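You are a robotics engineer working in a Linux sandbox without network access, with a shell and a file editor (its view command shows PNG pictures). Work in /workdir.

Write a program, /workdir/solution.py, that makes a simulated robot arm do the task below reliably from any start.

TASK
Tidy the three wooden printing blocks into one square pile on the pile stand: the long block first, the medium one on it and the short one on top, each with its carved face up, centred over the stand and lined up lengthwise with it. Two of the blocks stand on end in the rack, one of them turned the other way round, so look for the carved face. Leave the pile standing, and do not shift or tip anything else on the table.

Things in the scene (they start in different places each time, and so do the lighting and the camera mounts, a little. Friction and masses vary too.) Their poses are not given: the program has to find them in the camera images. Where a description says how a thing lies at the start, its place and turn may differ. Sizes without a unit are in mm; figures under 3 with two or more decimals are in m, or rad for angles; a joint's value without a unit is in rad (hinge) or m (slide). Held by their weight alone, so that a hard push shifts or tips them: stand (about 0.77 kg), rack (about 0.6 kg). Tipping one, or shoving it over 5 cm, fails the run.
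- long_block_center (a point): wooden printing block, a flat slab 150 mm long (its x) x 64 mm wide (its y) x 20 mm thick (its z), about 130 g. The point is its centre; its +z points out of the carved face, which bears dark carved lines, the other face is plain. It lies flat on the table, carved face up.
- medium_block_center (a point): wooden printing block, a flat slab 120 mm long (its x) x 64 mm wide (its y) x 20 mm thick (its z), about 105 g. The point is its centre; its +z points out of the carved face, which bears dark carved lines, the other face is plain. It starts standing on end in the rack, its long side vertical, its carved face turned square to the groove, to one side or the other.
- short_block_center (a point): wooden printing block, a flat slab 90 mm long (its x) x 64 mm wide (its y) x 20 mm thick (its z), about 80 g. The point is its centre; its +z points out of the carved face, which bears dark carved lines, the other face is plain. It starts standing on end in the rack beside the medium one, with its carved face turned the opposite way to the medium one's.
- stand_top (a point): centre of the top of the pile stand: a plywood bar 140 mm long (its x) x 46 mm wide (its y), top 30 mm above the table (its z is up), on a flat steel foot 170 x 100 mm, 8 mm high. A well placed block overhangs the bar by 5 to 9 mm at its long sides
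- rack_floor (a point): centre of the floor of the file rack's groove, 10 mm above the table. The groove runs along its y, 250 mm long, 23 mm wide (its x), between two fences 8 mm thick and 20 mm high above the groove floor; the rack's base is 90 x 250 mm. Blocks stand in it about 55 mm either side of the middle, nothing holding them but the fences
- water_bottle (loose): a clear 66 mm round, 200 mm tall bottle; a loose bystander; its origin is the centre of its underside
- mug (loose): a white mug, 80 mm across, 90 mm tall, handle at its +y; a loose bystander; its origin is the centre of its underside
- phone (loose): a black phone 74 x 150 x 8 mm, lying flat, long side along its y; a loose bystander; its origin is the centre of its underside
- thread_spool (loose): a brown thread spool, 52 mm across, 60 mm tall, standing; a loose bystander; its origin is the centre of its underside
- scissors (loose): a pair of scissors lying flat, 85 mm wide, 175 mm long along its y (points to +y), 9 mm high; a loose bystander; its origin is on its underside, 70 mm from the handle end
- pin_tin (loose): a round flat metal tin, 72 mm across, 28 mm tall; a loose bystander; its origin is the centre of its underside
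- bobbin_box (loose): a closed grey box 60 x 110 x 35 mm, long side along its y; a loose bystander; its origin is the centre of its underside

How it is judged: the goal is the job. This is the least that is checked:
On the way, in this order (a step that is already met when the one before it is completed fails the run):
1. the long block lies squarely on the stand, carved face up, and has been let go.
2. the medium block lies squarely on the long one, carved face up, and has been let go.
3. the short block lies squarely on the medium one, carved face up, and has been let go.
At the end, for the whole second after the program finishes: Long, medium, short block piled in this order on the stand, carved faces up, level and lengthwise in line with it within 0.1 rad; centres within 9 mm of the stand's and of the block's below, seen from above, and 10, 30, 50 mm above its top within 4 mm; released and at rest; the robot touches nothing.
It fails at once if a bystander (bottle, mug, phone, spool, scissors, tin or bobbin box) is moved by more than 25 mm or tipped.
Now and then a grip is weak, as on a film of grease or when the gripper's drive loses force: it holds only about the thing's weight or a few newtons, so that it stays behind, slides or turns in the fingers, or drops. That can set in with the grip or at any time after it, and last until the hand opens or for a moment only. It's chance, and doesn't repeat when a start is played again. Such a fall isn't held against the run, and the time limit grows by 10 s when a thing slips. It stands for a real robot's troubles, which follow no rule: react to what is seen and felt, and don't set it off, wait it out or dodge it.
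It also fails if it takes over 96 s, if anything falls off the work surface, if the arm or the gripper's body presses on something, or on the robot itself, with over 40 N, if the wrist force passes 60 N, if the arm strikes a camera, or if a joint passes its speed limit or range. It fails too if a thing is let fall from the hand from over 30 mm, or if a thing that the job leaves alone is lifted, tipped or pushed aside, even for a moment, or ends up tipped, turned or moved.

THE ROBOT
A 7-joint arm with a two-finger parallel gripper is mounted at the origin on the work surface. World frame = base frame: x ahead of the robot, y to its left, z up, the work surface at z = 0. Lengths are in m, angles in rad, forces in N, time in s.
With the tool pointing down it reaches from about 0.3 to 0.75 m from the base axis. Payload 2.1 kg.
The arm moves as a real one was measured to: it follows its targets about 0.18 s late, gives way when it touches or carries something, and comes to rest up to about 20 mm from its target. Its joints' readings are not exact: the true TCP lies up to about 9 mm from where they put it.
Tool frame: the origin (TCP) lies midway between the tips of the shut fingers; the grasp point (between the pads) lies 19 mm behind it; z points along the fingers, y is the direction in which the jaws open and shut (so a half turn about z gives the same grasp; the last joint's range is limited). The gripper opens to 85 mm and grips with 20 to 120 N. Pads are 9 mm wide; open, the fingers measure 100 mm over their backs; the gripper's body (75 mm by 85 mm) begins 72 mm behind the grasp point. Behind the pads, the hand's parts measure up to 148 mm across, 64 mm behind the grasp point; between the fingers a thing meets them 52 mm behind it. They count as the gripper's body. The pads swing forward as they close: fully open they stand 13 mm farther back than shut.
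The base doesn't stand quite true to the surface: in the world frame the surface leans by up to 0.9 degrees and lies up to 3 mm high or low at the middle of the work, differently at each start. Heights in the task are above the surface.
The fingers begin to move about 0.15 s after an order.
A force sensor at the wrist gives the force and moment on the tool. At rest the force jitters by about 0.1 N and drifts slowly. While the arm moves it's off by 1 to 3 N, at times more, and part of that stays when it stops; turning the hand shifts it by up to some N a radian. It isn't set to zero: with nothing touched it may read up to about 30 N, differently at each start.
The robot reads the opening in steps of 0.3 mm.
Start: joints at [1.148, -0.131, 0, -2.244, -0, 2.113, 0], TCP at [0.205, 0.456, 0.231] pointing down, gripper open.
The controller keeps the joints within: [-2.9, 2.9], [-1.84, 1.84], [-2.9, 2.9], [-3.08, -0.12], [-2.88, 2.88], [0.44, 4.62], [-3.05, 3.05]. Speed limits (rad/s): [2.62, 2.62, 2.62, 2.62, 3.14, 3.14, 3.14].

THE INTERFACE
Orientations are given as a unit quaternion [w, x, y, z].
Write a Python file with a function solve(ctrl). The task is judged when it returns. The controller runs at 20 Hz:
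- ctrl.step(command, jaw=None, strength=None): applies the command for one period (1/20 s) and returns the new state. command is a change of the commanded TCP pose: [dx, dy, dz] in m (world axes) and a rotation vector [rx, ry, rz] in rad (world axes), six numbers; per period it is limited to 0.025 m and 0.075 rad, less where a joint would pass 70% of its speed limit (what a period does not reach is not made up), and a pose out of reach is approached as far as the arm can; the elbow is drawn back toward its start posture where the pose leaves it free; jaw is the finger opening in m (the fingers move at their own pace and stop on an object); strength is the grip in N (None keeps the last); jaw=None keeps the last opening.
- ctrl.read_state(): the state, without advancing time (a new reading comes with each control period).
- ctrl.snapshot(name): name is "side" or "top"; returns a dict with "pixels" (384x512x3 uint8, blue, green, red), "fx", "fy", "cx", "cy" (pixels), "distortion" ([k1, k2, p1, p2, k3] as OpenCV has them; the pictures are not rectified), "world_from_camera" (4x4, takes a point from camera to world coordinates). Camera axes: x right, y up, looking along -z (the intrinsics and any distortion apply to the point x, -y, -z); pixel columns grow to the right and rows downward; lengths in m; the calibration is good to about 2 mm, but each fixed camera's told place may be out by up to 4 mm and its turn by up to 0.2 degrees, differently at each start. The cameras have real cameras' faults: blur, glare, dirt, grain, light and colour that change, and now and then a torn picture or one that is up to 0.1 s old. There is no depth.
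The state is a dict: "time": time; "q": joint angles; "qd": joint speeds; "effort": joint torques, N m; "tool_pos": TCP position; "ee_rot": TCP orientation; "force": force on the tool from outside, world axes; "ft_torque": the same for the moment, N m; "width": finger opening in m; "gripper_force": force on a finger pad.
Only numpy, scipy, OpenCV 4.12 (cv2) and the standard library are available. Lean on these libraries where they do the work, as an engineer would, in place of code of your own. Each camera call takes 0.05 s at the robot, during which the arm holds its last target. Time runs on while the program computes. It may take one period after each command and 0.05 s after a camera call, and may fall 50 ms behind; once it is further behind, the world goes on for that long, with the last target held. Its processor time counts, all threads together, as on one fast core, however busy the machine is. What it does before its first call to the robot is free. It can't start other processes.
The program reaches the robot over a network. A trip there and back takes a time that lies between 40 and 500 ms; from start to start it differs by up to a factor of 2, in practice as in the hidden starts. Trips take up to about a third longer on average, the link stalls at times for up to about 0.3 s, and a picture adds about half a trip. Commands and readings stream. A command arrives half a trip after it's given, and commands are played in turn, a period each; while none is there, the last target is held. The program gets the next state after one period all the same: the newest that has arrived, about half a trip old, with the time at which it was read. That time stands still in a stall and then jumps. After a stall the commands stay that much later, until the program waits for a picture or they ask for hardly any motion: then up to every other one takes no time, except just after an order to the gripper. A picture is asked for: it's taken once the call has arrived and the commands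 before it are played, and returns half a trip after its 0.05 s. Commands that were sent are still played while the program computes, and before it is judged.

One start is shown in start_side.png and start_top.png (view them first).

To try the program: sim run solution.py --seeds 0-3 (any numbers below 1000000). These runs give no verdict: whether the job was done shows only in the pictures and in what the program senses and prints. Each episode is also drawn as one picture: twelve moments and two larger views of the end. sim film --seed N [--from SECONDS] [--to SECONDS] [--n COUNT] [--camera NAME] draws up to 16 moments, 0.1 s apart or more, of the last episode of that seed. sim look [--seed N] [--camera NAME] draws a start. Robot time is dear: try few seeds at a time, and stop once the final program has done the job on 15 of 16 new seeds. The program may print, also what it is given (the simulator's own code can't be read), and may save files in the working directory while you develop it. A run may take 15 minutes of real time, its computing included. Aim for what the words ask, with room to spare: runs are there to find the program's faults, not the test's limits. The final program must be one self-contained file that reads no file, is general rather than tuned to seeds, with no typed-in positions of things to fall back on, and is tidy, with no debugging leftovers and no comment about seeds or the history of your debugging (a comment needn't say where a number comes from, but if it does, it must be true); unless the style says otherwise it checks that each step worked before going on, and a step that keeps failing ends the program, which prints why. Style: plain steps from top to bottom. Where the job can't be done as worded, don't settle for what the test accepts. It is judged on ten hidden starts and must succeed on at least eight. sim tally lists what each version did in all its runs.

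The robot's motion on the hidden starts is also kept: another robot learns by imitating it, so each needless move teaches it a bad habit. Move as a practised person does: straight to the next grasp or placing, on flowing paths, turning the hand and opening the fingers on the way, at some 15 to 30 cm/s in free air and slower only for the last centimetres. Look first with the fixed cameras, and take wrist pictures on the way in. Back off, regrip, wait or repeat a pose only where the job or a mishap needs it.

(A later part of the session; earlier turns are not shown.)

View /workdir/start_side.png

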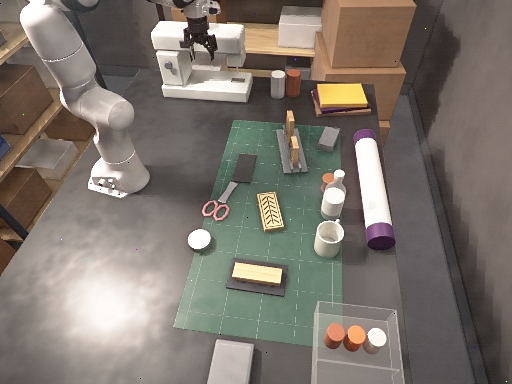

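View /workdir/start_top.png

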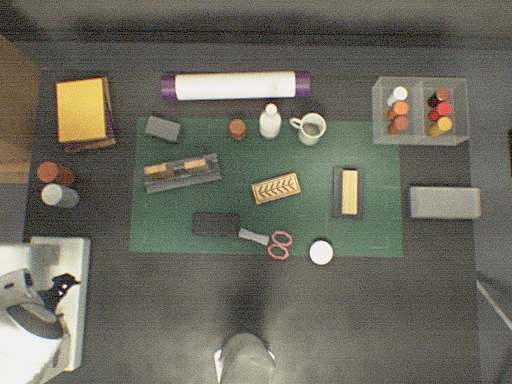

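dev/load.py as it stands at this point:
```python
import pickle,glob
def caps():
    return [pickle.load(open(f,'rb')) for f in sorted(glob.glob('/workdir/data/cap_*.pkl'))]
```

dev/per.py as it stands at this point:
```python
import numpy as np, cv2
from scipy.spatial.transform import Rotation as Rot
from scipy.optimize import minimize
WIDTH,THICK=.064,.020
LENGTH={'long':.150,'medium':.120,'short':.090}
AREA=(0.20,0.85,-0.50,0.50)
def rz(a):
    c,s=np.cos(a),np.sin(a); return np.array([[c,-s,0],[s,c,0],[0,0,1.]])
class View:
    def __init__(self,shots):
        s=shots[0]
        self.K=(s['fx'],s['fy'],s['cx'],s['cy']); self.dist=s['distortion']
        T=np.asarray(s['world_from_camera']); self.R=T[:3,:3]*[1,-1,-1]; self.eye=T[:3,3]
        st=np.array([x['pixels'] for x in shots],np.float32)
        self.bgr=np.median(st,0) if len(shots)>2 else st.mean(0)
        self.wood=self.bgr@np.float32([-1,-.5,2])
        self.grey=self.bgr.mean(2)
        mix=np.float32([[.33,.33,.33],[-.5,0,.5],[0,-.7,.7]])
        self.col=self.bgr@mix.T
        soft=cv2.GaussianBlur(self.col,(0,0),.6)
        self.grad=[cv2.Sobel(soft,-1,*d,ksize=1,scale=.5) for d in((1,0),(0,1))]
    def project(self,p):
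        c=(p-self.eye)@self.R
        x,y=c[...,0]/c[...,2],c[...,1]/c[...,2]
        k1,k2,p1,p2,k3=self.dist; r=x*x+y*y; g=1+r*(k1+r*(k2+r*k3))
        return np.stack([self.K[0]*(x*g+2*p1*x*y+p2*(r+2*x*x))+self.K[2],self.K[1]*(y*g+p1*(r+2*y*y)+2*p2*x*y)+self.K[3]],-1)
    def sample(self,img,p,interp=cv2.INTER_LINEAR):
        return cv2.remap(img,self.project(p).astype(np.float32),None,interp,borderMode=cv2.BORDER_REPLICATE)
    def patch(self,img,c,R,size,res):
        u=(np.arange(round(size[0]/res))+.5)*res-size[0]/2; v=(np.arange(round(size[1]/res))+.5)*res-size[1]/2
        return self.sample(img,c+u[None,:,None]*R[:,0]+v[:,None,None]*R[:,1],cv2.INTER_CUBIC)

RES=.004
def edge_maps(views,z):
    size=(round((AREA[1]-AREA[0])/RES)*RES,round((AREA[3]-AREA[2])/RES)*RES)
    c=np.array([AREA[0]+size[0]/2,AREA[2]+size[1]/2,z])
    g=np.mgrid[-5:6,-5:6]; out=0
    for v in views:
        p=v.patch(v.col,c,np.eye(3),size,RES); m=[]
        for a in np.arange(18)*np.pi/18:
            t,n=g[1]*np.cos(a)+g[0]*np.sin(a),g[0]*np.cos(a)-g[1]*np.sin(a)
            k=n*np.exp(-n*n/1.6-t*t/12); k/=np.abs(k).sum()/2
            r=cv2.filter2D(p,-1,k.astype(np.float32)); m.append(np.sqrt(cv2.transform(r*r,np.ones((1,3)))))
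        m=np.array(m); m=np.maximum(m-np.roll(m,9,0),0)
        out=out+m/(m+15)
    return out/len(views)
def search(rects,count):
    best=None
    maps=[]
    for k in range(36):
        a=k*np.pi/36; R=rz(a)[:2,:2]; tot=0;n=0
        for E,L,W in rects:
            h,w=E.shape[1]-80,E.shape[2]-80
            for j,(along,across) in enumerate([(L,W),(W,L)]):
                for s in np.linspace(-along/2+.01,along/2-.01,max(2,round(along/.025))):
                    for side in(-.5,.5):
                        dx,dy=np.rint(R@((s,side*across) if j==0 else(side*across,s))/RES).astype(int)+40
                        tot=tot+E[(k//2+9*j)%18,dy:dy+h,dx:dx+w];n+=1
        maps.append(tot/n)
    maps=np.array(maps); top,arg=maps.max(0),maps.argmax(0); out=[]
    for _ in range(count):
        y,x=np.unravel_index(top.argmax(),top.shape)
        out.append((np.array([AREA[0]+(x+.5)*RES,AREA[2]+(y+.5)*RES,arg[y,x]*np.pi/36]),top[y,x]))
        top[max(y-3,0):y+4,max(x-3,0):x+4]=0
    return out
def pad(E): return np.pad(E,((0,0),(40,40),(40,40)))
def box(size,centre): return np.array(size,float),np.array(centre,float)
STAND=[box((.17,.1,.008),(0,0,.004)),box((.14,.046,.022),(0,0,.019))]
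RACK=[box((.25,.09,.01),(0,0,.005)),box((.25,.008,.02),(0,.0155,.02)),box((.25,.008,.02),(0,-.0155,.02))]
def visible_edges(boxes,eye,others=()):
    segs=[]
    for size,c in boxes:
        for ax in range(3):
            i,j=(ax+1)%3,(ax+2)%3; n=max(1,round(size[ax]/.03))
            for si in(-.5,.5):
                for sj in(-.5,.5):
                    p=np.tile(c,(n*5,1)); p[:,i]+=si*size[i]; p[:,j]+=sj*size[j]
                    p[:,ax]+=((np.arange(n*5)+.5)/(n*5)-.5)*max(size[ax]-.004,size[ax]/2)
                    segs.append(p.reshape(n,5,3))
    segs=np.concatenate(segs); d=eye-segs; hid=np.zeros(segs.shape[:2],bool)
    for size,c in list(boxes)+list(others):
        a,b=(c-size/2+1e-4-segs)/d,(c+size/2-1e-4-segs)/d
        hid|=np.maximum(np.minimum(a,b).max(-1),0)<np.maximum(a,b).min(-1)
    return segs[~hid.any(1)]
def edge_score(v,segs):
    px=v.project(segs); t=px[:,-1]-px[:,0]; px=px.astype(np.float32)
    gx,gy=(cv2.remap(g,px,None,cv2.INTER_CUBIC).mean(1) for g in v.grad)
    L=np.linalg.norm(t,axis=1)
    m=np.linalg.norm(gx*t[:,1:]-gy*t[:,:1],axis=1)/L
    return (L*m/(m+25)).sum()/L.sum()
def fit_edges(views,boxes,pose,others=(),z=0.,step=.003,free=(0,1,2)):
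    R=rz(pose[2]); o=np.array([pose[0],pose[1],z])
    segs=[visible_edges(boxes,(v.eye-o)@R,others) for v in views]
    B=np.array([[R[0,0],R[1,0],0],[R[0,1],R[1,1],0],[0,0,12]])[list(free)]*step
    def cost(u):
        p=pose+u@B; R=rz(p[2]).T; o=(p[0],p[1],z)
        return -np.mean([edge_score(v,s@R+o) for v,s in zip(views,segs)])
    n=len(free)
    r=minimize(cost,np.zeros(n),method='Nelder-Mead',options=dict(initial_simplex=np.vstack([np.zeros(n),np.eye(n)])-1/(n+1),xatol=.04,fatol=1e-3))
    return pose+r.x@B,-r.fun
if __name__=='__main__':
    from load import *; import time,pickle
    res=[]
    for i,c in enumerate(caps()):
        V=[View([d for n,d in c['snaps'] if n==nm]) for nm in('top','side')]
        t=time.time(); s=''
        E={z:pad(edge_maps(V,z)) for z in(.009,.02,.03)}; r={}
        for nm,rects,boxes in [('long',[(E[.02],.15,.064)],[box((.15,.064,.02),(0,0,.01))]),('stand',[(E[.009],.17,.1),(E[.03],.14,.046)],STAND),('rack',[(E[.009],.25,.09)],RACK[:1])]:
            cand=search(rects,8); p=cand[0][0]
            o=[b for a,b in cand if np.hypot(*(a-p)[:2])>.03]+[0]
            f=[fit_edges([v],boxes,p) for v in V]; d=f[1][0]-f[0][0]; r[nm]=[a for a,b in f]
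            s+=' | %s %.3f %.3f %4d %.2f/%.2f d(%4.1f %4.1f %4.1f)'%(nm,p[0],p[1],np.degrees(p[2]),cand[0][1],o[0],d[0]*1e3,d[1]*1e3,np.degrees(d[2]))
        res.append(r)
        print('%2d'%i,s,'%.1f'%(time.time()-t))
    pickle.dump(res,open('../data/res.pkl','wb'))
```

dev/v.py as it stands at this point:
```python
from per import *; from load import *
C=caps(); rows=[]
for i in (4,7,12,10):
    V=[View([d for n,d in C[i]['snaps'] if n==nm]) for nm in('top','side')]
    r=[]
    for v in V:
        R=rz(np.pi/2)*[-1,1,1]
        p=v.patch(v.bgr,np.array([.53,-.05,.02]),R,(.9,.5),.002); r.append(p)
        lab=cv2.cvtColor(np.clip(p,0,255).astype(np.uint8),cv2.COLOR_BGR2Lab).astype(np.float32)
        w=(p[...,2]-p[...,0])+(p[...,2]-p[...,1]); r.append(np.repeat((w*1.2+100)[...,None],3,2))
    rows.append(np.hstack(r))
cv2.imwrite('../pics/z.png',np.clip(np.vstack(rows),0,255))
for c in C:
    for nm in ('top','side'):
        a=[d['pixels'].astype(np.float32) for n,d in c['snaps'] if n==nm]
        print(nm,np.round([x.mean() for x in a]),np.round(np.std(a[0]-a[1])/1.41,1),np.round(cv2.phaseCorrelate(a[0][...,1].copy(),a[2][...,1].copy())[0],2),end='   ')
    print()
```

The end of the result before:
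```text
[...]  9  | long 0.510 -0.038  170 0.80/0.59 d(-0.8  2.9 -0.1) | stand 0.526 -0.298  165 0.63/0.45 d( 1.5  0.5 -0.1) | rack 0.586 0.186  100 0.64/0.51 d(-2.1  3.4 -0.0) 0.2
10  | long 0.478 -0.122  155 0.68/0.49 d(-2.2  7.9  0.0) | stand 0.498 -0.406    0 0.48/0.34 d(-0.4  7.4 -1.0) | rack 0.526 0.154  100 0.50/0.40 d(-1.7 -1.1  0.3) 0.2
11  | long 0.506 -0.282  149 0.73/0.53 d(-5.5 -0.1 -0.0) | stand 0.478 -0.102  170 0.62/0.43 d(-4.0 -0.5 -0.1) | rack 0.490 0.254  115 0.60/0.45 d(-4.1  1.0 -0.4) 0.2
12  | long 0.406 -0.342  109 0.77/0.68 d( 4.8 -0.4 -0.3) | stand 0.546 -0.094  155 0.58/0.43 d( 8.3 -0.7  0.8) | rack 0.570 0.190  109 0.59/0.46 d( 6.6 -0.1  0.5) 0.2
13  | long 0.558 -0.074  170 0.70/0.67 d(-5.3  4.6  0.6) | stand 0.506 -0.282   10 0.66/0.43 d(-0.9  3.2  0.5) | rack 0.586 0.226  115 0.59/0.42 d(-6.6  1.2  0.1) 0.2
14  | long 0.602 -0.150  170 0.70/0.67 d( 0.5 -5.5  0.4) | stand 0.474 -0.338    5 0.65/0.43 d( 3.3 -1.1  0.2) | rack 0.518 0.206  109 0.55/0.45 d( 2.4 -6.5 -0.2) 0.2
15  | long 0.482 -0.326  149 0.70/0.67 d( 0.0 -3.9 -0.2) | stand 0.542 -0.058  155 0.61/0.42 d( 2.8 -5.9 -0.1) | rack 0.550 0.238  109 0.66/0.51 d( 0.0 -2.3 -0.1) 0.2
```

```bash
cd /workdir/dev; cat > v.py <<'E'
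from per import *; from load import *; import pickle
C=caps(); res=pickle.load(open('../data/res.pkl','rb'))
def overlay(v,boxes,p,z=0,h=36,S=6):
    R=rz(p[2]);o=np.array([p[0],p[1],z]); segs=visible_edges(boxes,(v.eye-o)@R)@R.T+o
    c=v.project(o+[0,0,.02]).astype(int); im=cv2.resize(np.clip(v.bgr[c[1]-h:c[1]+h,c[0]-h:c[0]+h],0,255).astype(np.uint8),None,fx=S,fy=S,interpolation=cv2.INTER_CUBIC)
    for q in v.project(segs).reshape(-1,2):
        cv2.circle(im,tuple(np.rint((q-(c-h)+.5)*S-.5).astype(int).tolist()),1,(0,0,255),-1)
    return im
if __name__=='__main__':
    rows=[[],[]]
    for i in (5,7,13,14):
        V=[View([d for n,d in C[i]['snaps'] if n==nm]) for nm in('top','side')]
        for k in (0,1): rows[k].append(overlay(V[k],STAND,res[i]['stand'][k]))
    acc=[[],[]]
    for i in range(16):
        V=[View([d for n,d in C[i]['snaps'] if n==nm]) for nm in('top','side')]
        for k in (0,1):
            p=res[i]['long'][k].copy(); p[2]=(p[2]+np.pi/2)%np.pi-np.pi/2
            a=V[k].patch(V[k].grey,np.array([p[0],p[1],.02]),rz(p[2]),(.17,.08),.0002); acc[k].append((a-a.mean())/a.std())
    m=np.hstack([np.mean(a,0) for a in acc])*60+128; m=np.pad(m,((0,0),(0,28)))
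    cv2.imwrite('../pics/z.png',np.vstack([np.hstack(r) for r in rows]+[np.repeat(np.clip(m,0,255).astype(np.uint8)[...,None],3,2)]))
E
python3 v.py
```

View /workdir/pics/z.png

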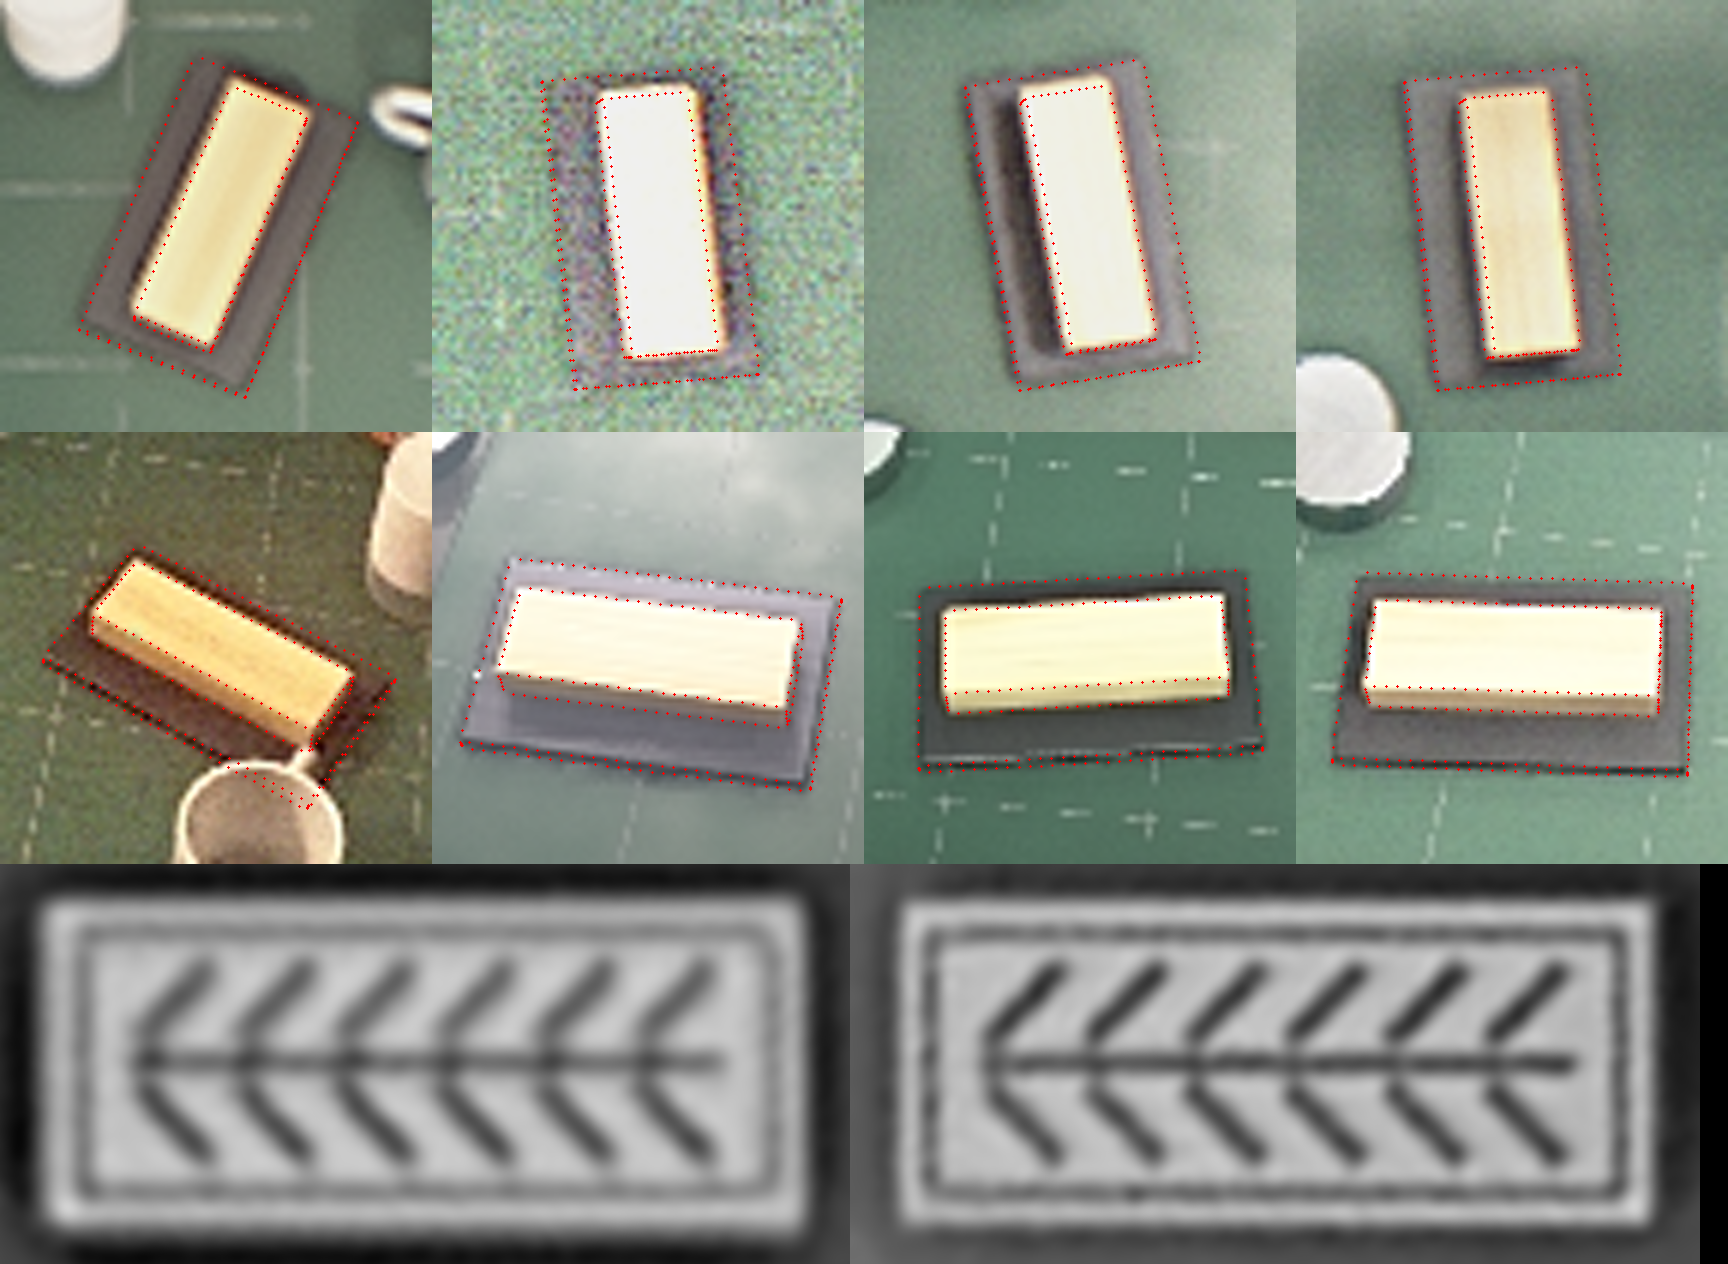

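```bash
cd /workdir; cat > dev/exp1.py <<'E'
import pickle, numpy as np
from scipy.spatial.transform import Rotation as Rot
def ori(yaw,tilt): return Rot.from_euler('ZYX',[yaw,-tilt,180],degrees=True)
def solve(ctrl):
    s=ctrl.read_state(); log=[]
    cur=[np.array([.205,.456,.231]),Rot.from_euler('ZYX',[1.148,0,np.pi])]
    def step(p,R,**k):
        d=np.r_[p-cur[0],(R*cur[1].inv()).as_rotvec()]; cur[:]=p,R
        s=ctrl.step(d,**k); log.append((p,R.as_quat(),s)); return s
    def go(p,R,T,hold,**k):
        p0,R0=cur; p=np.array(p); rv=(R*R0.inv()).as_rotvec(); n=int(T*20)
        for i in range(1,n+1):
            u=i/n;u=u*u*(3-2*u); step(p0+u*(p-p0),Rot.from_rotvec(rv*u)*R0,**k)
        for i in range(int(hold*20)): step(p,R)
    go([.58,.22,.2],ori(15,-25),2.2,1.2)
    go([.5,-.35,.15],ori(0,60),3.2,1.2)
    go([.5,-.345,.15],ori(0,60),.2,.8)
    go([.5,-.345,.14],ori(0,60),.3,.8)
    go([.5,-.22,.03],ori(-20,0),2.2,1.0,jaw=.064)
    go([.505,-.22,.03],ori(-20,0),.2,.8)
    f0=log[-1][2]['force'][2]
    for i in range(90):
        s=step(cur[0]-[0,0,.0007],cur[1])
        if s['force'][2]-f0>12:break
    go(cur[0],cur[1],.05,.8)
    go(cur[0]+[0,0,.05],cur[1],.7,.8,jaw=.085)
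    pickle.dump(log,open('/workdir/data/exp1.pkl','wb'))
E
sim run dev/exp1.py --seeds 3; cat > dev/a1.py <<'E'
import pickle,numpy as np
from scipy.spatial.transform import Rotation as Rot
np.set_printoptions(precision=2,suppress=True,linewidth=200)
L=pickle.load(open('/workdir/data/exp1.pkl','rb'))
for i,(p,q,s) in enumerate(L):
    if i%4==0 or i>300 and i%2==0:
        print(i,'%.2f'%s['time'],(p*1e3).round(1),((s['tool_pos']-p)*1e3).round(1),np.degrees((Rot.from_quat(s['ee_rot'],scalar_first=True)*Rot.from_quat(q).inv()).as_rotvec()).round(1),s['q'],s['force'].round(1),'%.1f'%(s['width']*1e3))
E
python3 dev/a1.py
```

```text
seed 3: ran (21.9 s)
  peaks (forces smoothed over 0.04 s; joint_speed as a share of its limit): {'wrist_N': 14.31, 'joint_speed': 0.71}
seed 3 drawn, picture: /workdir/pics/film_17_3.png
1 run
0 0.03 [205.6 455.6 231. ] [-0.6 -0.2 -2.5] [-0.3  0.1  0.1] [ 1.15 -0.13 -0.   -2.24  0.    2.11 -0.  ] [2.7 0.1 0.4] 85.5
4 0.23 [218.4 447.6 229.9] [-13.4   7.9  -1.4] [ 0.3 -0.6  1.8] [ 1.15 -0.13 -0.   -2.24  0.    2.11  0.  ] [2.3 0.1 0.3] 85.5
8 0.42 [245.7 430.4 227.6] [-32.7  21.1  -0. ] [ 1.4 -1.9  4.4] [ 1.14 -0.12 -0.01 -2.24 -0.    2.11 -0.  ] [ 1.9  0.8 -0.3] 85.5
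12 0.62 [283.9 406.4 224.5] [-46.2  26.9  -1.2] [ 2.1 -3.1  5.9] [ 1.11 -0.12 -0.04 -2.24 -0.    2.1  -0.  ] [1.8 0.4 1. ] 85.5
16 0.82 [329.7 377.5 220.7] [-55.1  29.   -0.8] [ 2.2 -4.1  6.8] [ 1.06 -0.09 -0.09 -2.22  0.    2.06 -0.  ] [ 2.6  1.1 -1.1] 85.5
20 1.02 [379.7 346.  216.6] [-61.4  31.    0.6] [ 2.4 -4.5  7.4] [ 1.   -0.04 -0.14 -2.15  0.02  2.   -0.02] [2.2 0.9 0.1] 85.5
24 1.23 [430.6 314.  212.3] [-64.2  31.    1.3] [ 2.4 -4.5  7.6] [ 0.92  0.04 -0.18 -2.06  0.04  1.92 -0.03] [ 2.4 -0.5 -0.1] 85.5
28 1.43 [479.  283.6 208.4] [-63.3  28.8   1.3] [ 2.3 -4.3  7.3] [ 0.84  0.15 -0.22 -1.93  0.06  1.84 -0.04] [ 3.5 -0.3  0.8] 85.5
32 1.62 [521.4 256.9 204.8] [-58.3  24.6   0.8] [ 1.9 -3.9  6.5] [ 0.75  0.28 -0.25 -1.76  0.09  1.74 -0.04] [ 2.4 -0.8  0.5] 85.5
36 1.82 [554.5 236.  202.1] [-48.6  18.   -0.4] [ 1.6 -3.   5.6] [ 0.67  0.42 -0.26 -1.58  0.12  1.63 -0.04] [ 3.  -0.8  0.3] 85.5
40 2.02 [575.  223.1 200.4] [-33.6   8.1  -2.5] [ 1.2 -1.9  4.5] [ 0.58  0.55 -0.26 -1.39  0.14  1.52 -0.04] [ 2.5 -0.3  0.3] 85.5
44 2.23 [580. 220. 200.] [-14.   -3.9  -5.4] [ 0.2 -0.8  2.4] [ 0.52  0.66 -0.25 -1.22  0.15  1.44 -0.03] [ 3.5 -0.8  0.1] 85.5
48 2.42 [580. 220. 200.] [-3.  -5.9 -8.6] [-0.1 -0.2  1.3] [ 0.49  0.72 -0.23 -1.12  0.15  1.39 -0.01] [ 3.2 -1.  -0.1] 85.5
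52 2.62 [580. 220. 200.] [-1.8 -0.2 -8.2] [ 0.3 -0.2  1.1] [ 0.48  0.73 -0.21 -1.1   0.15  1.39  0.  ] [ 2.9 -0.3 -0.6] 85.5
56 2.83 [580. 220. 200.] [-2.   3.1 -6.8] [ 0.7 -0.1  0.9] [ 0.46  0.73 -0.19 -1.09  0.15  1.38  0.01] [ 2.8 -0.6 -0. ] 85.5
60 3.02 [580. 220. 200.] [-1.7  2.8 -7. ] [ 0.8 -0.1  0.9] [ 0.45  0.73 -0.17 -1.09  0.14  1.38  0.02] [ 2.9 -0.8 -0.1] 85.5
64 3.23 [580. 220. 200.] [-1.7  2.6 -7.3] [ 0.8 -0.   0.9] [ 0.44  0.73 -0.15 -1.09  0.13  1.38  0.02] [ 3.  -0.8 -0. ] 85.5
68 3.42 [579.9 219.6 200. ] [-1.6  3.2 -7.4] [0.8 0.1 0.9] [ 0.43  0.73 -0.14 -1.09  0.12  1.38  0.03] [ 2.7 -0.7 -0.2] 85.5
72 3.62 [578.6 210.1 199.1] [-0.2 12.3 -6.8] [0.5 1.5 1.1] [ 0.42  0.73 -0.12 -1.09  0.11  1.38  0.03] [ 2.5 -0.6 -0.4] 85.5
76 3.83 [575.7 189.4 197.3] [ 6.5 26.9 -6. ] [-0.2  3.9  1.3] [ 0.41  0.72 -0.12 -1.1   0.1   1.4   0.03] [ 3.2  0.3 -0.2] 85.5
80 4.03 [571.4 159.  194.6] [18.1 40.8 -6.6] [-0.7  5.4  0.9] [ 0.4   0.66 -0.12 -1.22  0.08  1.5   0.03] [ 3.3 -0.2 -0.2] 85.5
84 4.22 [566.1 120.7 191.3] [25.6 51.9 -3.7] [-1.1  6.7  0.2] [ 0.37  0.54 -0.12 -1.41  0.05  1.65  0.03] [ 3.8 -0.  -0.1] 85.5
88 4.42 [559.8  76.2 187.4] [29.  59.6 -0.6] [-1.2  8.  -0.1] [ 0.34  0.4  -0.13 -1.63  0.02  1.82  0.01] [3.2 0.1 0.2] 85.5
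92 4.62 [552.9  27.  183.1] [29.8 62.4  0.4] [-1.3  9.1 -0.1] [ 0.3   0.26 -0.15 -1.86 -0.    2.02 -0.02] [2.1 0.1 0.5] 85.5
96 4.83 [545.6 -25.  178.5] [28.8 62.3  0.1] [-1.2  9.9 -0.1] [ 0.25  0.13 -0.18 -2.09 -0.03  2.24 -0.06] [ 2.7  0.2 -0.4] 85.5
100 5.03 [538.1 -78.4 173.8] [26.3 60.5 -0.6] [-1.2 10.2  0.1] [ 0.19  0.02 -0.21 -2.29 -0.03  2.47 -0.14] [ 3.8 -0.7 -0.2] 85.5
104 5.22 [ 530.7 -131.3  169.2] [22.  57.6 -1.2] [-1.6 10.2  0.4] [ 0.13 -0.06 -0.27 -2.46  0.01  2.7  -0.28] [ 2.7 -2.3  0.5] 85.5
108 5.42 [ 523.6 -182.1  164.7] [17.1 57.  -1.1] [-0.9  9.8  0.6] [ 0.15 -0.1  -0.38 -2.58  0.28  2.91 -0.6 ] [ 2.3 -1.   0.7] 85.5
112 5.62 [ 517.  -229.1  160.6] [12.1 64.4 -0.6] [-1.  11.2  0.6] [ 0.32 -0.1  -0.59 -2.61  0.7   3.01 -1.04] [ 2.9 -1.3  0.9] 85.5
116 5.83 [ 511.1 -270.7  157. ] [ 6.8 83.2 -2.6] [-1.2 13.6  1.1] [ 0.52 -0.11 -0.8  -2.59  1.12  3.03 -1.47] [ 3.1 -0.2 -0.2] 85.5
120 6.03 [ 506.3 -305.3  153.9] [ 3.  91.3 -1.7] [-0.5 13.8  1.5] [ 0.59 -0.1  -0.96 -2.55  1.5   2.96 -1.89] [ 1.7 -0.3 -0.1] 85.5
124 6.22 [ 502.7 -331.   151.7] [ 3.1 83.4  3.5] [ 0.4 11.4  1.9] [ 0.5  -0.07 -1.01 -2.52  1.71  2.8  -2.15] [ 1.5 -0.8  0. ] 85.5
128 6.42 [ 500.5 -346.4  150.3] [ 1.5 68.4  6.2] [0.6 9.1 1.6] [ 0.39 -0.01 -1.01 -2.51  1.79  2.65 -2.27] [ 2.6 -1.2 -0.1] 85.5
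132 6.62 [ 500. -350.  150.] [-0.5 53.8  4.2] [0.6 7.5 1.3] [ 0.29  0.04 -0.97 -2.49  1.83  2.55 -2.32] [ 2.4 -0.2  0.6] 85.5
136 6.83 [ 500. -350.  150.] [-0.6 48.1  0.8] [0.5 7.2 1.1] [ 0.21  0.06 -0.91 -2.48  1.84  2.53 -2.33] [ 2.  -0.8  0.1] 85.5
140 7.03 [ 500. -350.  150.] [ 1.6 49.6  0.3] [0.6 7.2 1.4] [ 0.15  0.07 -0.84 -2.48  1.84  2.53 -2.33] [ 2.5 -0.8  0.5] 85.5
144 7.22 [ 500. -350.  150.] [ 2.3 49.8 -0.2] [0.7 7.1 1.4] [ 0.09  0.07 -0.78 -2.48  1.84  2.53 -2.33] [ 2.7 -0.6  0.5] 85.5
148 7.42 [ 500. -350.  150.] [ 2.5 49.6 -0.7] [0.7 7.1 1.5] [ 0.04  0.07 -0.73 -2.48  1.84  2.53 -2.33] [ 2.2 -0.6  0.4] 85.5
152 7.62 [ 500. -350.  150.] [ 2.9 49.6 -1.1] [0.8 7.  1.5] [-0.    0.07 -0.69 -2.48  1.84  2.53 -2.33] [ 2.5 -0.7  0.3] 85.5
156 7.83 [ 500.  -349.2  150. ] [ 3.3 49.1 -1.4] [0.8 7.  1.6] [-0.05  0.07 -0.64 -2.47  1.84  2.53 -2.34] [ 2.4 -0.7  0.5] 85.5
160 8.03 [ 500. -345.  150.] [ 3.6 44.9 -1.7] [0.9 6.9 1.6] [-0.09  0.07 -0.6  -2.47  1.84  2.53 -2.34] [ 2.4 -0.7  0.8] 85.5
164 8.22 [ 500. -345.  150.] [ 5.  47.3 -2.4] [0.9 6.9 1.8] [-0.13  0.07 -0.56 -2.47  1.84  2.53 -2.34] [ 2.3 -0.6  0.3] 85.5
168 8.43 [ 500. -345.  150.] [ 5.8 49.3 -3.4] [0.9 7.  1.9] [-0.17  0.07 -0.51 -2.47  1.85  2.53 -2.34] [ 2.5 -1.   0.5] 85.5
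172 8.62 [ 500. -345.  150.] [ 5.4 49.1 -4. ] [0.9 7.  1.9] [-0.2   0.07 -0.48 -2.47  1.85  2.53 -2.34] [ 2.5 -0.5  0.2] 85.5
176 8.82 [ 500.  -345.   149.3] [ 5.2 49.  -3.7] [1.  7.  1.9] [-0.24  0.07 -0.45 -2.47  1.85  2.54 -2.35] [ 2.3 -0.5  0.2] 85.5
180 9.03 [ 500.  -345.   140.7] [ 5.1 49.2  4.3] [1.  7.  1.9] [-0.27  0.07 -0.42 -2.47  1.85  2.54 -2.35] [ 2.6 -0.4  0.3] 85.5
184 9.22 [ 500. -345.  140.] [ 5.9 48.6  5.5] [0.8 6.7 1.7] [-0.3   0.07 -0.39 -2.47  1.86  2.54 -2.36] [ 2.4 -0.5  0.5] 85.5
188 9.43 [ 500. -345.  140.] [ 5.6 48.2  3.8] [0.6 6.6 1.6] [-0.32  0.07 -0.36 -2.47  1.87  2.54 -2.37] [ 2.2 -0.7  0.4] 85.5
192 9.62 [ 500. -345.  140.] [ 5.5 48.5  3. ] [0.7 6.6 1.7] [-0.35  0.07 -0.34 -2.47  1.87  2.54 -2.38] [ 2.5 -0.5  0.6] 85.5
196 9.82 [ 500. -345.  140.] [ 5.6 48.7  2.8] [0.7 6.6 1.7] [-0.37  0.07 -0.31 -2.47  1.87  2.54 -2.38] [ 2.5 -0.6  0.6] 85.5
200 10.03 [ 500.  -343.3  138.5] [ 5.6 47.2  4.1] [0.6 5.8 2. ] [-0.39  0.07 -0.29 -2.47  1.87  2.54 -2.38] [ 2.5 -0.6  0.7] 85.5
204 10.22 [ 500.  -336.5  132.5] [ 5.4 40.6  9.5] [0.1 2.6 2.9] [-0.41  0.07 -0.27 -2.47  1.87  2.54 -2.38] [ 2.7 -1.   0.5] 74.6
208 10.43 [ 500.  -325.5  122.8] [ 3.6 32.3 13.7] [-1.3 -0.8  4.2] [-0.42  0.07 -0.24 -2.47  1.87  2.59 -2.37] [ 1.6 -1.3  0.3] 64.0
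212 10.62 [ 500.  -311.3  110.4] [ 1.4 26.4 17.1] [-1.4 -3.6  5. ] [-0.41  0.07 -0.19 -2.47  1.83  2.67 -2.28] [ 2.2 -1.5 -0.3] 64.0
216 10.82 [ 500.  -295.2   96.2] [-0.  23.2 22.6] [-1.1 -5.2  5.9] [-0.39  0.07 -0.14 -2.47  1.7   2.78 -2.07] [ 2.  -0.2  0.8] 64.0
220 11.02 [ 500.  -278.2   81.3] [ 2.6 20.8 27.9] [-0.7 -6.1  6.6] [-0.35  0.09 -0.11 -2.47  1.42  2.88 -1.71] [ 2.5 -0.8  0.8] 64.0
224 11.22 [ 500.  -261.6   66.6] [ 9.6 19.8 30. ] [-0.2 -6.8  7. ] [-0.29  0.12 -0.12 -2.47  1.02  2.91 -1.25] [ 2.5 -0.3  0.9] 64.0
228 11.43 [ 500.  -246.3   53.1] [ 8.9 18.8 29. ] [-0.6 -7.3  6.8] [-0.21  0.14 -0.19 -2.47  0.64  2.89 -0.83] [ 3.1 -0.8  0.3] 64.0
232 11.62 [ 500.  -233.6   41.9] [ 2.3 26.1 25.9] [ 0.4 -6.6  6.3] [-0.15  0.17 -0.24 -2.44  0.39  2.79 -0.53] [ 2.9 -0.4 -0. ] 64.0
236 11.82 [ 500.  -224.5   33.9] [ 0.8 32.2 22.6] [ 1.6 -4.4  5.2] [-0.11  0.22 -0.26 -2.36  0.26  2.65 -0.34] [ 2.7 -0.7 -0.3] 64.0
240 12.03 [ 500.  -220.2   30.2] [ 1.3 36.6 16. ] [ 2.4 -1.4  4. ] [-0.1   0.27 -0.26 -2.29  0.21  2.55 -0.25] [ 3.  -0.9 -0.2] 64.0
244 12.22 [ 500. -220.   30.] [ 2.6 40.6  8. ] [2.8 1.7 2.9] [-0.1   0.32 -0.26 -2.23  0.19  2.48 -0.19] [ 2.4 -1.   0.3] 64.0
248 12.43 [ 500. -220.   30.] [ 5.  42.8  4.2] [2.8 2.7 2.6] [-0.1   0.34 -0.25 -2.21  0.18  2.46 -0.17] [ 2.8 -0.9 -0.1] 64.0
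252 12.62 [ 500. -220.   30.] [ 5.4 42.6  3.8] [2.8 2.8 2.6] [-0.11  0.34 -0.23 -2.2   0.17  2.46 -0.16] [ 2.5 -0.8 -0.2] 64.0
256 12.82 [ 500. -220.   30.] [ 5.2 41.6  3.6] [2.8 2.8 2.5] [-0.13  0.34 -0.21 -2.2   0.16  2.46 -0.16] [ 2.4 -0.8  0.1] 64.0
260 12.99 [ 500. -220.   30.] [ 5.2 41.6  3.3] [2.8 2.9 2.5] [-0.15  0.34 -0.2  -2.2   0.15  2.46 -0.15] [ 2.5 -0.6 -0.1] 64.0
264 13.22 [ 504.2 -220.    30. ] [ 1.1 41.9  3. ] [2.8 2.9 2.5] [-0.16  0.34 -0.18 -2.2   0.14  2.46 -0.15] [ 2.4 -0.6  0. ] 64.0
268 13.43 [ 505. -220.   30.] [ 1.3 41.9  3.4] [2.8 2.9 2.5] [-0.18  0.34 -0.17 -2.2   0.14  2.46 -0.14] [ 2.2 -0.9  0.1] 64.0
272 13.62 [ 505. -220.   30.] [ 4.3 42.5  5.3] [2.8 2.8 2.5] [-0.19  0.34 -0.16 -2.19  0.13  2.46 -0.13] [ 2.9 -0.8 -0.2] 64.0
276 13.82 [ 505. -220.   30.] [ 4.8 42.6  5.5] [2.9 2.8 2.5] [-0.2   0.34 -0.14 -2.19  0.12  2.46 -0.13] [ 2.7 -0.9  0.1] 64.0
280 14.03 [ 505. -220.   30.] [ 4.5 42.4  5.2] [2.9 2.8 2.5] [-0.21  0.34 -0.13 -2.19  0.12  2.46 -0.13] [ 2.5 -0.6  0.1] 64.0
284 14.22 [ 505.  -220.    27.9] [ 4.5 42.4  7.2] [2.9 2.8 2.5] [-0.22  0.34 -0.12 -2.19  0.11  2.46 -0.12] [ 2.7 -0.6  0.1] 64.0
288 14.43 [ 505.  -220.    25.1] [ 4.4 42.6  9.6] [2.9 2.9 2.5] [-0.23  0.34 -0.12 -2.19  0.11  2.46 -0.12] [ 2.8 -0.7  0.1] 64.0
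292 14.62 [ 505.  -220.    22.3] [ 3.4 43.  10.4] [3.  3.1 2.5] [-0.24  0.34 -0.11 -2.19  0.1   2.46 -0.12] [ 2.4 -0.8 -0.1] 64.0
296 14.82 [ 505.  -220.    19.5] [ 2.4 43.4 10.5] [3.1 3.3 2.5] [-0.25  0.35 -0.1  -2.19  0.1   2.46 -0.12] [ 2.5 -0.9  0.1] 64.0
300 15.03 [ 505.  -220.    16.7] [ 1.5 43.7 10.7] [3.2 3.5 2.5] [-0.25  0.35 -0.09 -2.19  0.1   2.46 -0.11] [ 2.3 -1.  -0.2] 64.0
302 15.12 [ 505.  -220.    15.3] [ 1.2 43.8 10.9] [3.3 3.6 2.5] [-0.26  0.36 -0.09 -2.19  0.1   2.46 -0.11] [ 2.9 -1.   0.2] 64.0
304 15.22 [ 505.  -220.    13.9] [ 0.8 44.  11.1] [3.3 3.8 2.5] [-0.26  0.36 -0.08 -2.19  0.1   2.46 -0.11] [ 2.5 -0.8  0.4] 64.0
306 15.32 [ 505.  -220.    12.5] [ 0.4 44.1 11.3] [3.4 3.9 2.5] [-0.26  0.36 -0.08 -2.18  0.09  2.46 -0.11] [ 2.6 -0.7  0.2] 64.0
308 15.43 [ 505.  -220.    11.1] [ 0.1 44.2 11.4] [3.4 3.9 2.5] [-0.27  0.36 -0.08 -2.18  0.09  2.46 -0.11] [ 2.8 -0.7  0.2] 64.0
310 15.53 [ 505.  -220.     9.7] [ 0.1 44.2 11.5] [3.4 3.9 2.5] [-0.27  0.37 -0.08 -2.18  0.09  2.46 -0.11] [ 2.9 -0.7 -0. ] 64.0
312 15.62 [ 505.  -220.     8.3] [ 0.1 44.2 11.7] [3.4 4.  2.5] [-0.27  0.37 -0.07 -2.18  0.09  2.46 -0.11] [ 2.9 -0.4  0.4] 64.0
314 15.72 [ 505.  -220.     6.9] [ 0.  44.2 11.5] [3.4 4.  2.5] [-0.28  0.37 -0.07 -2.18  0.09  2.47 -0.11] [ 3.2 -0.8  0.2] 64.0
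316 15.82 [ 505.  -220.     5.5] [ 0.  44.2 11.5] [3.4 4.  2.5] [-0.28  0.38 -0.07 -2.18  0.09  2.47 -0.11] [ 2.9 -1.   0.2] 64.0
318 15.93 [ 505.  -220.     4.1] [ 0.  44.2 11.5] [3.4 4.  2.5] [-0.28  0.38 -0.06 -2.18  0.09  2.47 -0.11] [ 2.8 -0.9  0.3] 64.0
320 16.02 [ 505.  -220.     2.7] [ 0.  44.1 11.5] [3.4 4.  2.5] [-0.28  0.38 -0.06 -2.18  0.09  2.48 -0.11] [ 2.5 -1.  -0.1] 64.0
322 16.12 [ 505.  -220.     1.3] [ 0.  44.1 11.5] [3.4 4.  2.5] [-0.29  0.38 -0.06 -2.18  0.09  2.48 -0.11] [ 2.5 -0.9  0. ] 64.0
324 16.23 [ 505.  -220.    -0.1] [-0.  44.1 11.6] [3.4 4.  2.5] [-0.29  0.39 -0.06 -2.18  0.08  2.48 -0.1 ] [ 2.7 -0.8  0.4] 64.0
326 16.32 [ 505.  -220.    -1.5] [-0.  44.1 11.6] [3.4 4.  2.5] [-0.29  0.39 -0.05 -2.18  0.08  2.48 -0.1 ] [ 2.7 -0.8  0.1] 64.0
328 16.43 [ 505.  -220.    -2.9] [-0.  44.1 11.6] [3.3 4.  2.5] [-0.29  0.39 -0.05 -2.18  0.08  2.49 -0.1 ] [ 2.2 -0.9  0.2] 64.0
330 16.52 [ 505.  -220.    -4.3] [-0.  44.  11.6] [3.3 4.  2.5] [-0.29  0.4  -0.05 -2.18  0.08  2.49 -0.1 ] [ 2.5 -0.8  0. ] 64.0
332 16.62 [ 505.  -220.    -5.7] [-0.  44.  11.7] [3.3 4.  2.5] [-0.3   0.4  -0.05 -2.18  0.08  2.49 -0.1 ] [ 2.4 -0.6  0.2] 64.0
334 16.73 [ 505.  -220.    -7.1] [-0.  44.  11.7] [3.3 4.  2.5] [-0.3   0.4  -0.05 -2.18  0.08  2.5  -0.1 ] [ 2.7 -1.   0.2] 64.0
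336 16.82 [ 505.  -220.    -8.5] [-0.  44.  11.7] [3.3 4.  2.5] [-0.3   0.41 -0.05 -2.18  0.08  2.5  -0.1 ] [ 2.6 -0.8 -0.3] 64.0
338 16.93 [ 505.  -220.    -9.9] [ 0.  44.  11.8] [3.3 4.  2.5] [-0.3   0.41 -0.04 -2.18  0.08  2.5  -0.1 ] [1.6 0.  4.4] 64.0
340 17.02 [ 505.  -220.   -11.3] [ 0.2 43.9 13.2] [3.3 4.  2.5] [-0.3   0.41 -0.04 -2.18  0.08  2.5  -0.1 ] [ 1.2 -0.1  3.6] 64.0
342 17.12 [ 505.  -220.   -12.7] [ 0.1 43.9 14.6] [3.3 4.  2.5] [-0.3   0.41 -0.04 -2.18  0.08  2.5  -0.1 ] [ 1.3 -0.3  3.7] 64.0
344 17.23 [ 505.  -220.   -14.1] [ 0.1 43.9 16. ] [3.4 4.  2.6] [-0.31  0.41 -0.04 -2.18  0.08  2.5  -0.1 ] [ 1.6 -0.2  4.1] 64.0
346 17.32 [ 505.  -220.   -15.5] [ 0.1 43.9 17.3] [3.4 4.  2.6] [-0.31  0.41 -0.04 -2.18  0.08  2.5  -0.1 ] [ 1.6 -0.2  4.8] 64.0
348 17.43 [ 505.  -220.   -16.9] [ 0.1 43.9 18.6] [3.4 4.  2.6] [-0.31  0.41 -0.04 -2.18  0.08  2.5  -0.1 ] [ 1.  -0.1  5.8] 64.0
350 17.52 [ 505.  -220.   -18.3] [ 0.1 43.9 20. ] [3.4 4.  2.6] [-0.31  0.41 -0.03 -2.18  0.07  2.5  -0.1 ] [0.9 0.  6.4] 64.0
352 17.62 [ 505.  -220.   -19.7] [ 0.1 43.9 21.4] [3.4 3.9 2.6] [-0.31  0.41 -0.03 -2.18  0.07  2.5  -0.1 ] [ 0.6 -0.1  7.4] 64.0
354 17.73 [ 505.  -220.   -21.1] [ 0.2 43.9 22.7] [3.4 3.9 2.6] [-0.31  0.41 -0.03 -2.18  0.07  2.5  -0.1 ] [0.6 0.1 8.4] 64.0
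356 17.82 [ 505.  -220.   -22.5] [ 0.2 43.9 24.1] [3.4 3.9 2.6] [-0.31  0.41 -0.03 -2.18  0.07  2.5  -0.1 ] [0.2 0.3 9.1] 64.0
358 17.93 [ 505.  -220.   -23.9] [ 0.2 43.9 25.4] [3.4 3.9 2.6] [-0.32  0.41 -0.03 -2.18  0.07  2.5  -0.1 ] [ 0.1  0.4 10.2] 64.0
360 18.02 [ 505.  -220.   -25.3] [ 0.2 43.9 26.8] [3.5 3.9 2.7] [-0.32  0.41 -0.03 -2.18  0.07  2.5  -0.1 ] [-0.3  0.2 11. ] 64.0
362 18.12 [ 505.  -220.   -26.7] [ 0.2 43.9 28.1] [3.5 3.9 2.7] [-0.32  0.41 -0.03 -2.18  0.07  2.5  -0.1 ] [-0.6  0.3 11.9] 64.0
364 18.23 [ 505.  -220.   -27.4] [ 0.2 43.9 28.8] [3.5 3.9 2.7] [-0.32  0.41 -0.03 -2.18  0.07  2.5  -0.1 ] [-0.5  0.3 12.9] 64.0
366 18.32 [ 505.  -220.   -27.4] [ 0.2 43.9 28.7] [3.5 3.9 2.7] [-0.32  0.41 -0.03 -2.18  0.07  2.5  -0.1 ] [-0.8  0.3 13.7] 64.0
368 18.43 [ 505.  -220.   -27.4] [ 0.2 43.9 28.7] [3.5 3.9 2.7] [-0.32  0.41 -0.02 -2.18  0.07  2.5  -0.1 ] [-1.   0.2 14.2] 64.0
370 18.52 [ 505.  -220.   -27.4] [ 0.2 43.9 28.7] [3.5 3.9 2.7] [-0.32  0.41 -0.02 -2.18  0.07  2.5  -0.1 ] [-0.8  0.3 14.2] 64.0
372 18.62 [ 505.  -220.   -27.4] [ 0.2 43.9 28.7] [3.5 3.9 2.7] [-0.32  0.41 -0.02 -2.18  0.07  2.5  -0.1 ] [-0.8  0.3 14.1] 64.0
374 18.73 [ 505.  -220.   -27.4] [ 0.2 43.9 28.7] [3.5 3.9 2.7] [-0.32  0.41 -0.02 -2.18  0.07  2.5  -0.1 ] [-0.8  0.4 14. ] 64.0
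376 18.82 [ 505.  -220.   -27.4] [ 0.2 43.9 28.7] [3.5 3.9 2.8] [-0.32  0.41 -0.02 -2.18  0.07  2.5  -0.1 ] [-0.8  0.3 14. ] 64.0
378 18.93 [ 505.  -220.   -27.4] [ 0.2 43.9 28.7] [3.5 3.9 2.8] [-0.33  0.41 -0.02 -2.18  0.07  2.5  -0.1 ] [-0.9  0.4 14.1] 64.0
380 19.02 [ 505.  -220.   -27.4] [ 0.3 43.9 28.7] [3.5 3.9 2.8] [-0.33  0.41 -0.02 -2.18  0.07  2.5  -0.1 ] [-0.7  0.2 14.1] 64.0
382 19.12 [ 505.  -220.   -24.6] [ 0.3 43.9 25.9] [3.5 3.9 2.8] [-0.33  0.41 -0.02 -2.18  0.07  2.5  -0.1 ] [-0.9  0.4 14. ] 64.0
384 19.22 [ 505.  -220.   -17.5] [ 0.3 43.9 18.8] [3.5 3.9 2.8] [-0.33  0.41 -0.02 -2.18  0.07  2.5  -0.1 ] [-0.9  0.3 14. ] 64.0
386 19.32 [ 505.  -220.    -7.7] [ 0.2 42.6  7. ] [3.3 3.9 2.7] [-0.33  0.41 -0.02 -2.18  0.06  2.51 -0.1 ] [ 2.7 -1.3  1.2] 73.5
388 19.43 [ 505.  -220.     2.9] [-0.6 41.3 -8.4] [3.2 3.9 2.6] [-0.33  0.42 -0.02 -2.18  0.06  2.52 -0.09] [-1.  -1.  13.3] 84.8
390 19.52 [ 505.  -220.    12.7] [  1.   40.9 -17.1] [3.2 3.8 2.5] [-0.33  0.42 -0.02 -2.18  0.06  2.52 -0.09] [ 2.8 -1.  -0.1] 85.2
392 19.62 [ 505.  -220.    19.8] [  4.4  40.9 -21.9] [3.1 3.5 2.5] [-0.33  0.42 -0.02 -2.17  0.06  2.52 -0.09] [ 2.7 -0.7 -0.4] 85.2
394 19.73 [ 505.  -220.    22.6] [  7.2  40.9 -19.4] [3.  3.2 2.5] [-0.33  0.41 -0.01 -2.17  0.06  2.51 -0.09] [ 2.9 -0.7 -0. ] 85.2
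396 19.82 [ 505.  -220.    22.6] [  8.6  40.8 -11.6] [3.  3.1 2.5] [-0.33  0.4  -0.01 -2.17  0.06  2.5  -0.09] [ 3.3 -1.3 -0. ] 85.2
398 19.93 [ 505.  -220.    22.6] [ 9.5 40.8 -4.1] [3.  3.  2.5] [-0.33  0.38 -0.01 -2.17  0.06  2.48 -0.09] [ 2.2 -0.9  0.8] 85.2
400 20.02 [ 505.  -220.    22.6] [10.2 40.6  0.3] [3.  2.9 2.5] [-0.33  0.38 -0.01 -2.17  0.06  2.47 -0.09] [ 2.3 -0.6  0.8] 85.2
402 20.12 [ 505.  -220.    22.6] [10.4 40.6  1.4] [3.  2.9 2.5] [-0.33  0.37 -0.01 -2.17  0.06  2.47 -0.08] [ 2.7 -0.8 -0.1] 85.2
404 20.22 [ 505.  -220.    22.6] [10.2 40.6  1.3] [3.  2.9 2.5] [-0.33  0.37 -0.01 -2.17  0.06  2.47 -0.08] [ 2.4 -0.7 -0.4] 85.2
406 20.32 [ 505.  -220.    22.6] [10.1 40.6  1.3] [3.  2.9 2.5] [-0.33  0.37 -0.01 -2.17  0.06  2.47 -0.08] [ 2.4 -0.7 -0.1] 85.2
408 20.42 [ 505.  -220.    22.6] [10.1 40.6  1.3] [3.  2.9 2.5] [-0.33  0.37 -0.01 -2.17  0.06  2.47 -0.08] [ 2.4 -0.7 -0.3] 85.2
410 20.52 [ 505.  -220.    22.6] [10.1 40.6  1.3] [3.  2.9 2.5] [-0.33  0.37 -0.01 -2.17  0.06  2.47 -0.08] [ 2.4 -0.5 -0.2] 85.2
```

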